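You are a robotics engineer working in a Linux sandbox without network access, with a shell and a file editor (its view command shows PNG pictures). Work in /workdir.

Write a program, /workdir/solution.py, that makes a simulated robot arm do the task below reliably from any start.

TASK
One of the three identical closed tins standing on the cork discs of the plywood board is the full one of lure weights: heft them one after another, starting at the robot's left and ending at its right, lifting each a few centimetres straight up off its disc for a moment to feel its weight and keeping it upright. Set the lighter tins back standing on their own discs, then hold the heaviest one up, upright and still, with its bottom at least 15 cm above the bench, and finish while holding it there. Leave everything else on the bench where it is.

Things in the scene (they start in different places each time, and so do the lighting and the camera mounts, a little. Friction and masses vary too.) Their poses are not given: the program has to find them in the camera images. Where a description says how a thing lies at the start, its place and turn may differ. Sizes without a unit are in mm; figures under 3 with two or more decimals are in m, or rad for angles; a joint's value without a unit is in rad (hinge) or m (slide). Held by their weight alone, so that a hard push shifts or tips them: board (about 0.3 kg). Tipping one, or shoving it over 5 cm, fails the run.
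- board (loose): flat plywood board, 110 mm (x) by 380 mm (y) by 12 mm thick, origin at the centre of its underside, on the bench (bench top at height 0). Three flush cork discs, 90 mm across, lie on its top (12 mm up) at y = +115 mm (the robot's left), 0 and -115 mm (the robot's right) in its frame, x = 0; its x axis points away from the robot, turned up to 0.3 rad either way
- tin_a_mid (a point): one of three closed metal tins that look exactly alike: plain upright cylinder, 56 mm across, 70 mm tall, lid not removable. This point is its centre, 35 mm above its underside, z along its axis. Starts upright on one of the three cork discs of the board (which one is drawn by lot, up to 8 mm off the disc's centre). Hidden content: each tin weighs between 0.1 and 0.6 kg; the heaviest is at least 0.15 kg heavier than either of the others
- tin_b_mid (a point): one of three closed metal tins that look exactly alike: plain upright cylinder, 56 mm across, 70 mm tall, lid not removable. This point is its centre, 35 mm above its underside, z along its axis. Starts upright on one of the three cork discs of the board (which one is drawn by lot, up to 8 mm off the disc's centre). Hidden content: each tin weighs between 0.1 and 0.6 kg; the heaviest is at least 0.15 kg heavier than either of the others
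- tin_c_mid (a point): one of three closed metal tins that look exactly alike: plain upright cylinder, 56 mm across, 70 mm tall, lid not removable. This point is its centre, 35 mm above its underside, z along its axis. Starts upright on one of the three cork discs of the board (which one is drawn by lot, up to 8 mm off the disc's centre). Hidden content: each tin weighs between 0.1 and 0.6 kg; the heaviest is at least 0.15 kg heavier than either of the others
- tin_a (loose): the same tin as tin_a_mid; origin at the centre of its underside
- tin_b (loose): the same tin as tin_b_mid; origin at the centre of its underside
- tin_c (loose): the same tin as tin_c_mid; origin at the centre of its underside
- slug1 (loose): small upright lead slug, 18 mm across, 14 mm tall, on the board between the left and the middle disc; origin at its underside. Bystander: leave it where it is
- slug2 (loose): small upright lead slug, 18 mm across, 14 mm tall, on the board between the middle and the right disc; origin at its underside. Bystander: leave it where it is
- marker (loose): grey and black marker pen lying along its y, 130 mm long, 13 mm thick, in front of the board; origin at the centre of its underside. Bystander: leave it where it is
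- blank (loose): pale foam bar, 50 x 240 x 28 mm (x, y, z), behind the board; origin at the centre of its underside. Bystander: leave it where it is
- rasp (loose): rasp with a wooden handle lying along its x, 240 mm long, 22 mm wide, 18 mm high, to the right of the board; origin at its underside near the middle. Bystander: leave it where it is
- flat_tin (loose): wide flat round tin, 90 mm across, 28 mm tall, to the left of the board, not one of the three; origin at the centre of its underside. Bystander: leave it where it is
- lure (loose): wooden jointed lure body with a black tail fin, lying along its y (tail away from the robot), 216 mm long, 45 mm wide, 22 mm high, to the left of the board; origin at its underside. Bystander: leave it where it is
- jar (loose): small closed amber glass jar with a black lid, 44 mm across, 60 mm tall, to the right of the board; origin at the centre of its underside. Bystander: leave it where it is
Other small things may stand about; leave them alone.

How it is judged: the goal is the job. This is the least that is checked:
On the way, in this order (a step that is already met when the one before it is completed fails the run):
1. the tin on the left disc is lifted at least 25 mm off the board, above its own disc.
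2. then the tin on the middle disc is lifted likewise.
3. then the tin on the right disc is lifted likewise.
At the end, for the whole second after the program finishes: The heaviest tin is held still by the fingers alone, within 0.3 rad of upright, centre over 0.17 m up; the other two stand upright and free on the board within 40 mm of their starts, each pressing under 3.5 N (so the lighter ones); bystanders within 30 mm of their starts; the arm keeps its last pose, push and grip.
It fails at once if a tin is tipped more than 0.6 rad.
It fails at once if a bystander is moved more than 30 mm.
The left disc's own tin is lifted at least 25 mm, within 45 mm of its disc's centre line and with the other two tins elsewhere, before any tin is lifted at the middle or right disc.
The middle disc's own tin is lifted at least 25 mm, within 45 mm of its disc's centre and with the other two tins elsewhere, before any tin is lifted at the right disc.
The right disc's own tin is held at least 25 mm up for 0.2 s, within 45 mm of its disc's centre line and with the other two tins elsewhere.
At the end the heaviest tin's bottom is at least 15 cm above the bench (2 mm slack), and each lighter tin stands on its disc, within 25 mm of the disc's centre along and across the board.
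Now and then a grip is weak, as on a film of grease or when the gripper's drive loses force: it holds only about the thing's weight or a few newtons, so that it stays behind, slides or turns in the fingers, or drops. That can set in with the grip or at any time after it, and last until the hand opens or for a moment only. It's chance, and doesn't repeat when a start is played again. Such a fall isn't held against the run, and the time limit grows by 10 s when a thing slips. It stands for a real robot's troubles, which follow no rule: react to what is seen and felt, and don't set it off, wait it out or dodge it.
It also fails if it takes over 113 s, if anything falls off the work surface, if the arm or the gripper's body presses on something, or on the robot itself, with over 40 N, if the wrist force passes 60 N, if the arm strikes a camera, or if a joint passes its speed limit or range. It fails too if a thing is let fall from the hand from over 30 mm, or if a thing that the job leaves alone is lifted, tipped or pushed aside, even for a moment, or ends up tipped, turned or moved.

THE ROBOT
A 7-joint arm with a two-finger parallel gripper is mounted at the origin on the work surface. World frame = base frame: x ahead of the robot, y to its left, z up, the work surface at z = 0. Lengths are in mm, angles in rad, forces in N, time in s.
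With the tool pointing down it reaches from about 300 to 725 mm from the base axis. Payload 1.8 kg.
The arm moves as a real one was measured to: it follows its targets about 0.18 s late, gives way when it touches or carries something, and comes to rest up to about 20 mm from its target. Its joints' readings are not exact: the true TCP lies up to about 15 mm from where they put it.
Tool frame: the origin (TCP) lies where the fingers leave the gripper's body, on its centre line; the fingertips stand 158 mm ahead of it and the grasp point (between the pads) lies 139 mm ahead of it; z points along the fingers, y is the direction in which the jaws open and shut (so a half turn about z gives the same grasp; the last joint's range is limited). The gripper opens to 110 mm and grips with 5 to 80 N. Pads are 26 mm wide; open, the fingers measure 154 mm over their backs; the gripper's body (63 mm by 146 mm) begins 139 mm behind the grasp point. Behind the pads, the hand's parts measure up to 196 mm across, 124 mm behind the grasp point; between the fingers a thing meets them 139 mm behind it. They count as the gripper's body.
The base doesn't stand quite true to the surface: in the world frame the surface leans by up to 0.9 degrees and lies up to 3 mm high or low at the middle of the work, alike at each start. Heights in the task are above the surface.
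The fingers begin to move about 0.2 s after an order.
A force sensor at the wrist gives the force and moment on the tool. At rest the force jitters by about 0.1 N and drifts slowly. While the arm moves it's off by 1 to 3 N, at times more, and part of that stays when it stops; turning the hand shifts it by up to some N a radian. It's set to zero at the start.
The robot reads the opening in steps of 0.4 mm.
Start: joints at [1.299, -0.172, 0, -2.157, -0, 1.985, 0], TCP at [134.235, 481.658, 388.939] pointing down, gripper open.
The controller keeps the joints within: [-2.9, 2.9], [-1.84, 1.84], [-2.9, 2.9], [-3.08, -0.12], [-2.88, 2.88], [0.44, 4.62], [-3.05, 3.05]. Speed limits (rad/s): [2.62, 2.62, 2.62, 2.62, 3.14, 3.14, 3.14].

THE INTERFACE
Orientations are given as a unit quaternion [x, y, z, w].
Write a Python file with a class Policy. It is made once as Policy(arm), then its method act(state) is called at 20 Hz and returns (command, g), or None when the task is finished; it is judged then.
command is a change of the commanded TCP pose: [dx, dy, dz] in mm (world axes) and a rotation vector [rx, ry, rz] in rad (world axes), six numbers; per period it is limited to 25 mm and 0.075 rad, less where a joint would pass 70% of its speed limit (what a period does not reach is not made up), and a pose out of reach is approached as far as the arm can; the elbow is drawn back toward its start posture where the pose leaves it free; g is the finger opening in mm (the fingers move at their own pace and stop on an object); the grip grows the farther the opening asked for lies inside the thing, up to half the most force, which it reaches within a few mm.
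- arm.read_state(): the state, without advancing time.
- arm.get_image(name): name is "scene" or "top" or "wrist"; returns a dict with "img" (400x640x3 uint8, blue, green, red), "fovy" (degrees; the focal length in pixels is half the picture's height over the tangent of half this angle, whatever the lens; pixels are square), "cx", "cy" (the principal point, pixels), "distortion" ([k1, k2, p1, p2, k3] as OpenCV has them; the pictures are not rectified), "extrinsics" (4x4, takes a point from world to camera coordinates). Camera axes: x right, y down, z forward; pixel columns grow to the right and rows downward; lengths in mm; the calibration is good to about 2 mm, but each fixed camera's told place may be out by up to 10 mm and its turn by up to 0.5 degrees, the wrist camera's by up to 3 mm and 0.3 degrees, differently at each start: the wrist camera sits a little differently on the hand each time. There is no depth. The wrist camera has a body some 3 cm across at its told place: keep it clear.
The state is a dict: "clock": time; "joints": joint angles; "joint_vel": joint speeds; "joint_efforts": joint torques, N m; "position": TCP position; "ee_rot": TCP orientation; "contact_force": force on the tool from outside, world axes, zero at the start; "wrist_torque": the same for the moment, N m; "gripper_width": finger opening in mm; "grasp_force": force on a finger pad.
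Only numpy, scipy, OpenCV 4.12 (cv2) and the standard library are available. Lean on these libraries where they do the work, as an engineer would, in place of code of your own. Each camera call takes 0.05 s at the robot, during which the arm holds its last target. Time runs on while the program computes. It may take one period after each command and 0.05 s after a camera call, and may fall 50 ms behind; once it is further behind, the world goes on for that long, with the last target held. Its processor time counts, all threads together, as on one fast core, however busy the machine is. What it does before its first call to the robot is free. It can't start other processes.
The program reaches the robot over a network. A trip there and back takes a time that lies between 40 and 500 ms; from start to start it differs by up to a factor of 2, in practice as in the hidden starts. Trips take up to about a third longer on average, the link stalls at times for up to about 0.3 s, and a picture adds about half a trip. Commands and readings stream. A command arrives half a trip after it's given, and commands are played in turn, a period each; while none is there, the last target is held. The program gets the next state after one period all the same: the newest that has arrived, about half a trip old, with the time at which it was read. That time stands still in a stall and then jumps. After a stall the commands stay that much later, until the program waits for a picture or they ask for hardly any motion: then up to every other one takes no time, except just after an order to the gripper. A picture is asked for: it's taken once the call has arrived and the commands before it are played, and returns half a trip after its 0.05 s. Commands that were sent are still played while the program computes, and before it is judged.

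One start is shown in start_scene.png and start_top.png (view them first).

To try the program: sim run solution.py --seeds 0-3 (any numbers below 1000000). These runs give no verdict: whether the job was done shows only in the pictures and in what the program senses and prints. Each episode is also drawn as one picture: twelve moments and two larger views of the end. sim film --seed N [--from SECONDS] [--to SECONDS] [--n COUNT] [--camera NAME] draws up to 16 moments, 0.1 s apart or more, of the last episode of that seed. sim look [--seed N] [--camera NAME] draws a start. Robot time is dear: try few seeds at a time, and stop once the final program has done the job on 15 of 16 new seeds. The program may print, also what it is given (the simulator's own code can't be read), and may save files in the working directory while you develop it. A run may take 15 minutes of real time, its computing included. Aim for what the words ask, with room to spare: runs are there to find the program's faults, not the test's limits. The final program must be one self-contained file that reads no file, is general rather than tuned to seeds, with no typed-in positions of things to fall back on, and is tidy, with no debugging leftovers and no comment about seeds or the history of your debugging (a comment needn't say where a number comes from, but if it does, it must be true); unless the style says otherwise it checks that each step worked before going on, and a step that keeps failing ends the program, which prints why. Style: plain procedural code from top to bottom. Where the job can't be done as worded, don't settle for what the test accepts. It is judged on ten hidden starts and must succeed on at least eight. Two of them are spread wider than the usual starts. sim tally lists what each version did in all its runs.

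View /workdir/start_scene.png

View /workdir/start_top.png

```bash
cd /workdir; ls -la; sim --help; sim run --help; sim look --help; sim film --help; nproc; python3 -V
```

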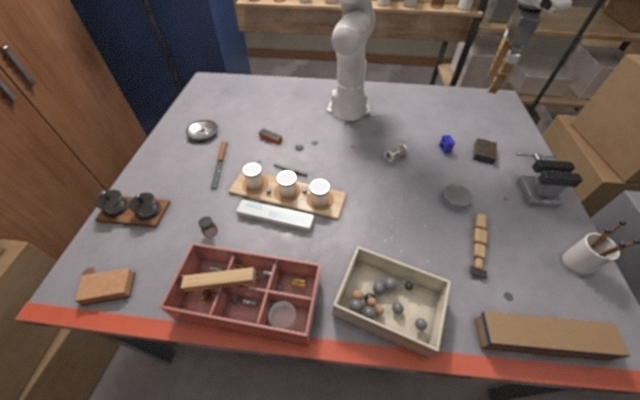

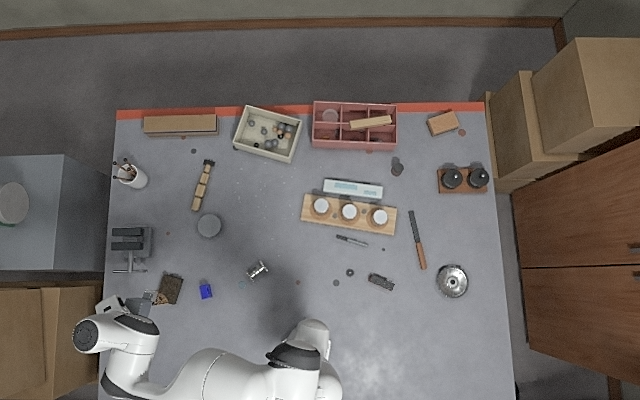

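```text
total 700
drwxr-xr-x  3 agent agent   4096 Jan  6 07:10 .
drwxr-xr-x 23 root  root    4096 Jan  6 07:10 ..
drwxr-xr-x  2 agent agent   4096 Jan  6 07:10 pics
-rw-r--r--  1 agent agent 338619 Jan  1  1970 start_scene.png
-rw-r--r--  1 agent agent 361712 Jan  1  1970 start_top.png
usage: sim [-h] {run,look,film,tally} ...

positional arguments:
  {run,look,film,tally}

options:
  -h, --help            show this help message and exit
usage: sim run [-h] [--seeds SEEDS] [--film] program

positional arguments:
  program

options:
  -h, --help     show this help message and exit
  --seeds SEEDS
  --film
usage: sim look [-h] [--seed SEED] [--camera CAMERA]

options:
  -h, --help       show this help message and exit
  --seed SEED
  --camera CAMERA
usage: sim film [-h] [--seed SEED] [--from START] [--to STOP] [--n N]
                [--camera CAMERA]

options:
  -h, --help       show this help message and exit
  --seed SEED
  --from START
  --to STOP
  --n N
  --camera CAMERA
4
Python 3.13.15
```

```bash
cd /workdir; for s in 1 2 3 4 5 6; do sim look --seed $s --camera top; done; sim look --seed 1 --camera wrist; sim look --seed 1; ls pics; sim tally
```

```text
picture: /workdir/pics/look_1.png
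picture: /workdir/pics/look_2.png
picture: /workdir/pics/look_3.png
picture: /workdir/pics/look_4.png
picture: /workdir/pics/look_5.png
picture: /workdir/pics/look_6.png
picture: /workdir/pics/look_7.png
picture: /workdir/pics/look_8.png
look_1.png
look_2.png
look_3.png
look_4.png
look_5.png
look_6.png
look_7.png
look_8.png
no runs yet
```

```bash
cd /workdir; python3 -c "
import cv2,numpy as np
I=[cv2.imread(f'pics/look_{i}.png') for i in range(1,9)]
print([i.shape for i in I])
I=[cv2.resize(i,(640,400)) for i in I]
cv2.imwrite('m.png',np.vstack([np.hstack(I[i:i+2]) for i in range(0,8,2)]))"
```

View /workdir/m.png

```text
[(400, 640, 3), (400, 640, 3), (400, 640, 3), (400, 640, 3), (400, 640, 3), (400, 640, 3), (400, 640, 3), (400, 640, 3)]
```

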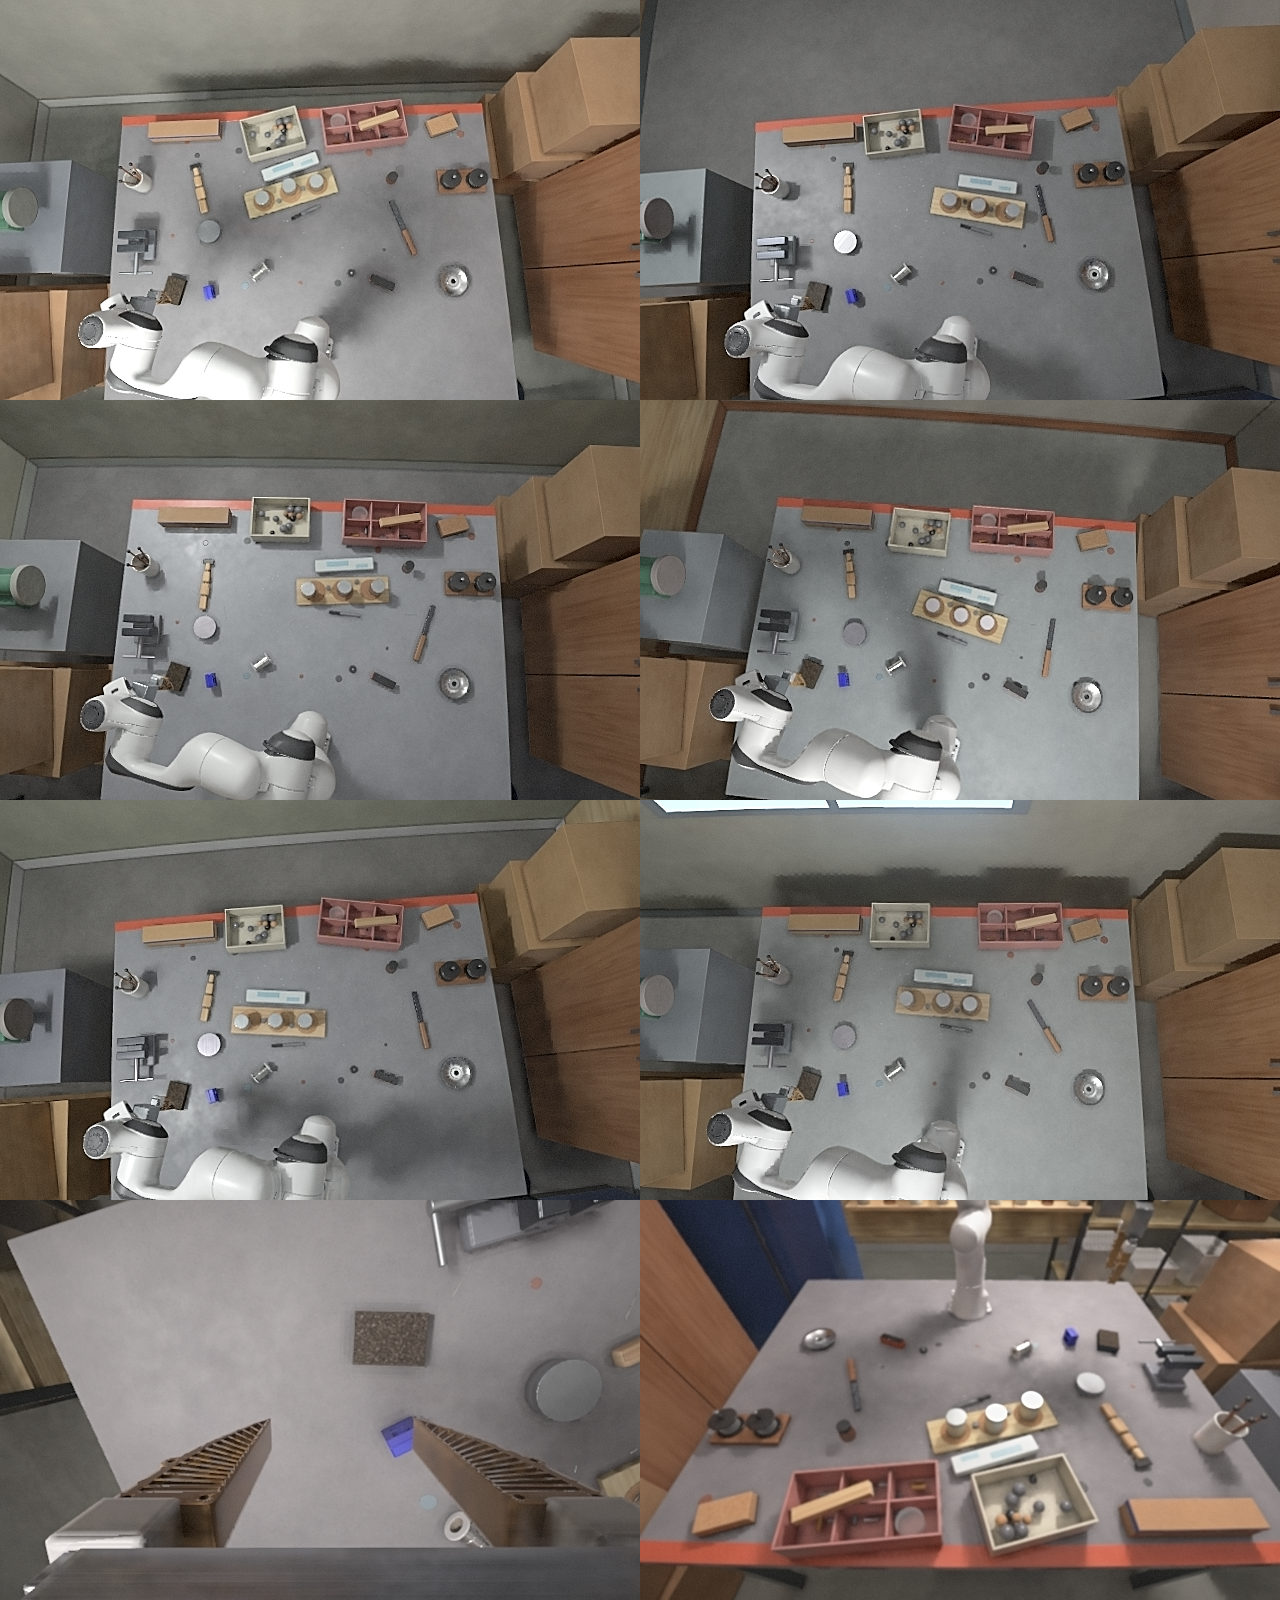

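```bash
cd /workdir; mkdir -p d; cat > probe.py <<'E'
import numpy as np, pickle, time
np.set_printoptions(precision=3,suppress=True)
class Policy:
    def __init__(s,arm): s.arm=arm
    def act(s,st):
        print(st)
        D={'st':st}
        for n in ('top','scene','wrist'):
            im=s.arm.get_image(n); D[n]=im
            print(n,{k:v for k,v in im.items() if k!='img'}, s.arm.read_state()['clock'])
            E=np.array(im['extrinsics']); print('pos',-E[:3,:3].T@E[:3,3])
        pickle.dump(D,open(f'/workdir/d/p_{time.time():.2f}.pk','wb'))
        return None
E
sim run probe.py --seeds 1; ls d
```

```text
seed 1: ran (2.45 s)
  peaks (forces smoothed over 0.04 s; joint_speed as a share of its limit): {'wrist_N': 0.05, 'joint_speed': 0.0}
  printed:
    {'clock': 0.0, 'joints': array([ 1.299, -0.162, -0.   , -2.156,  0.   ,  1.985, -0.   ]), 'joint_vel': array([-0.002,  0.   ,  0.002,  0.002,  0.001,  0.002,  0.001]), 'joint_efforts': array([  0.16 , -28.42 ,   0.023,  25.971,   0.778,   2.854,  -0.032]), 'position': array([134.417, 482.292, 384.439]), 'ee_rot': array([ 0.796,  0.605, -0.003,  0.003]), 'contact_force': array([0., 0., 0.]), 'wrist_torque': array([ 0.007, -0.015,  0.004]), 'grasp_force': 0.0, 'gripper_width': 110.376}
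    top {'fovy': 55.16366451418338, 'cx': 318.88804544601743, 'cy': 197.98092304928122, 'distortion': array([-0.056,  0.   ,  0.   ,  0.   ,  0.   ]), 'extrinsics': array([[  -0.036,   -0.999,   -0.003,  -25.333],
           [  -0.977,    0.035,   -0.212,  549.17 ],
           [   0.212,   -0.004,   -0.977, 1466.656],
           [   0.   ,    0.   ,    0.   ,    1.   ]])} 0.2833
    pos [ 223.808  -38.246 1549.76 ]
    scene {'fovy': 69.4741916339411, 'cx': 318.9056328700927, 'cy': 200.0673976680266, 'distortion': array([-0.021,  0.   ,  0.   ,  0.   ,  0.   ]), 'extrinsics': array([[  -0.003,    1.   ,   -0.   ,   44.568],
           [   0.774,    0.002,   -0.633, -394.136],
           [  -0.633,   -0.002,   -0.774, 1242.22 ],
           [   0.   ,    0.   ,    0.   ,    1.   ]])} 0.6167
    pos [1091.25   -41.547  712.663]
    wrist {'fovy': 68.1673815316453, 'cx': 323.1172608986357, 'cy': 204.1022819667294, 'distortion': array([0., 0., 0., 0., 0.]), 'extrinsics': array([[  0.963,  -0.268,   0.001,  15.67 ],
           [ -0.262,  -0.94 ,   0.22 , 458.776],
           [ -0.058,  -0.212,  -0.976, 563.274],
           [  0.   ,   0.   ,   0.   ,   1.   ]])} 0.975
    pos [137.868 554.789 448.553]
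1 run
p_1799219512.83.pk
```

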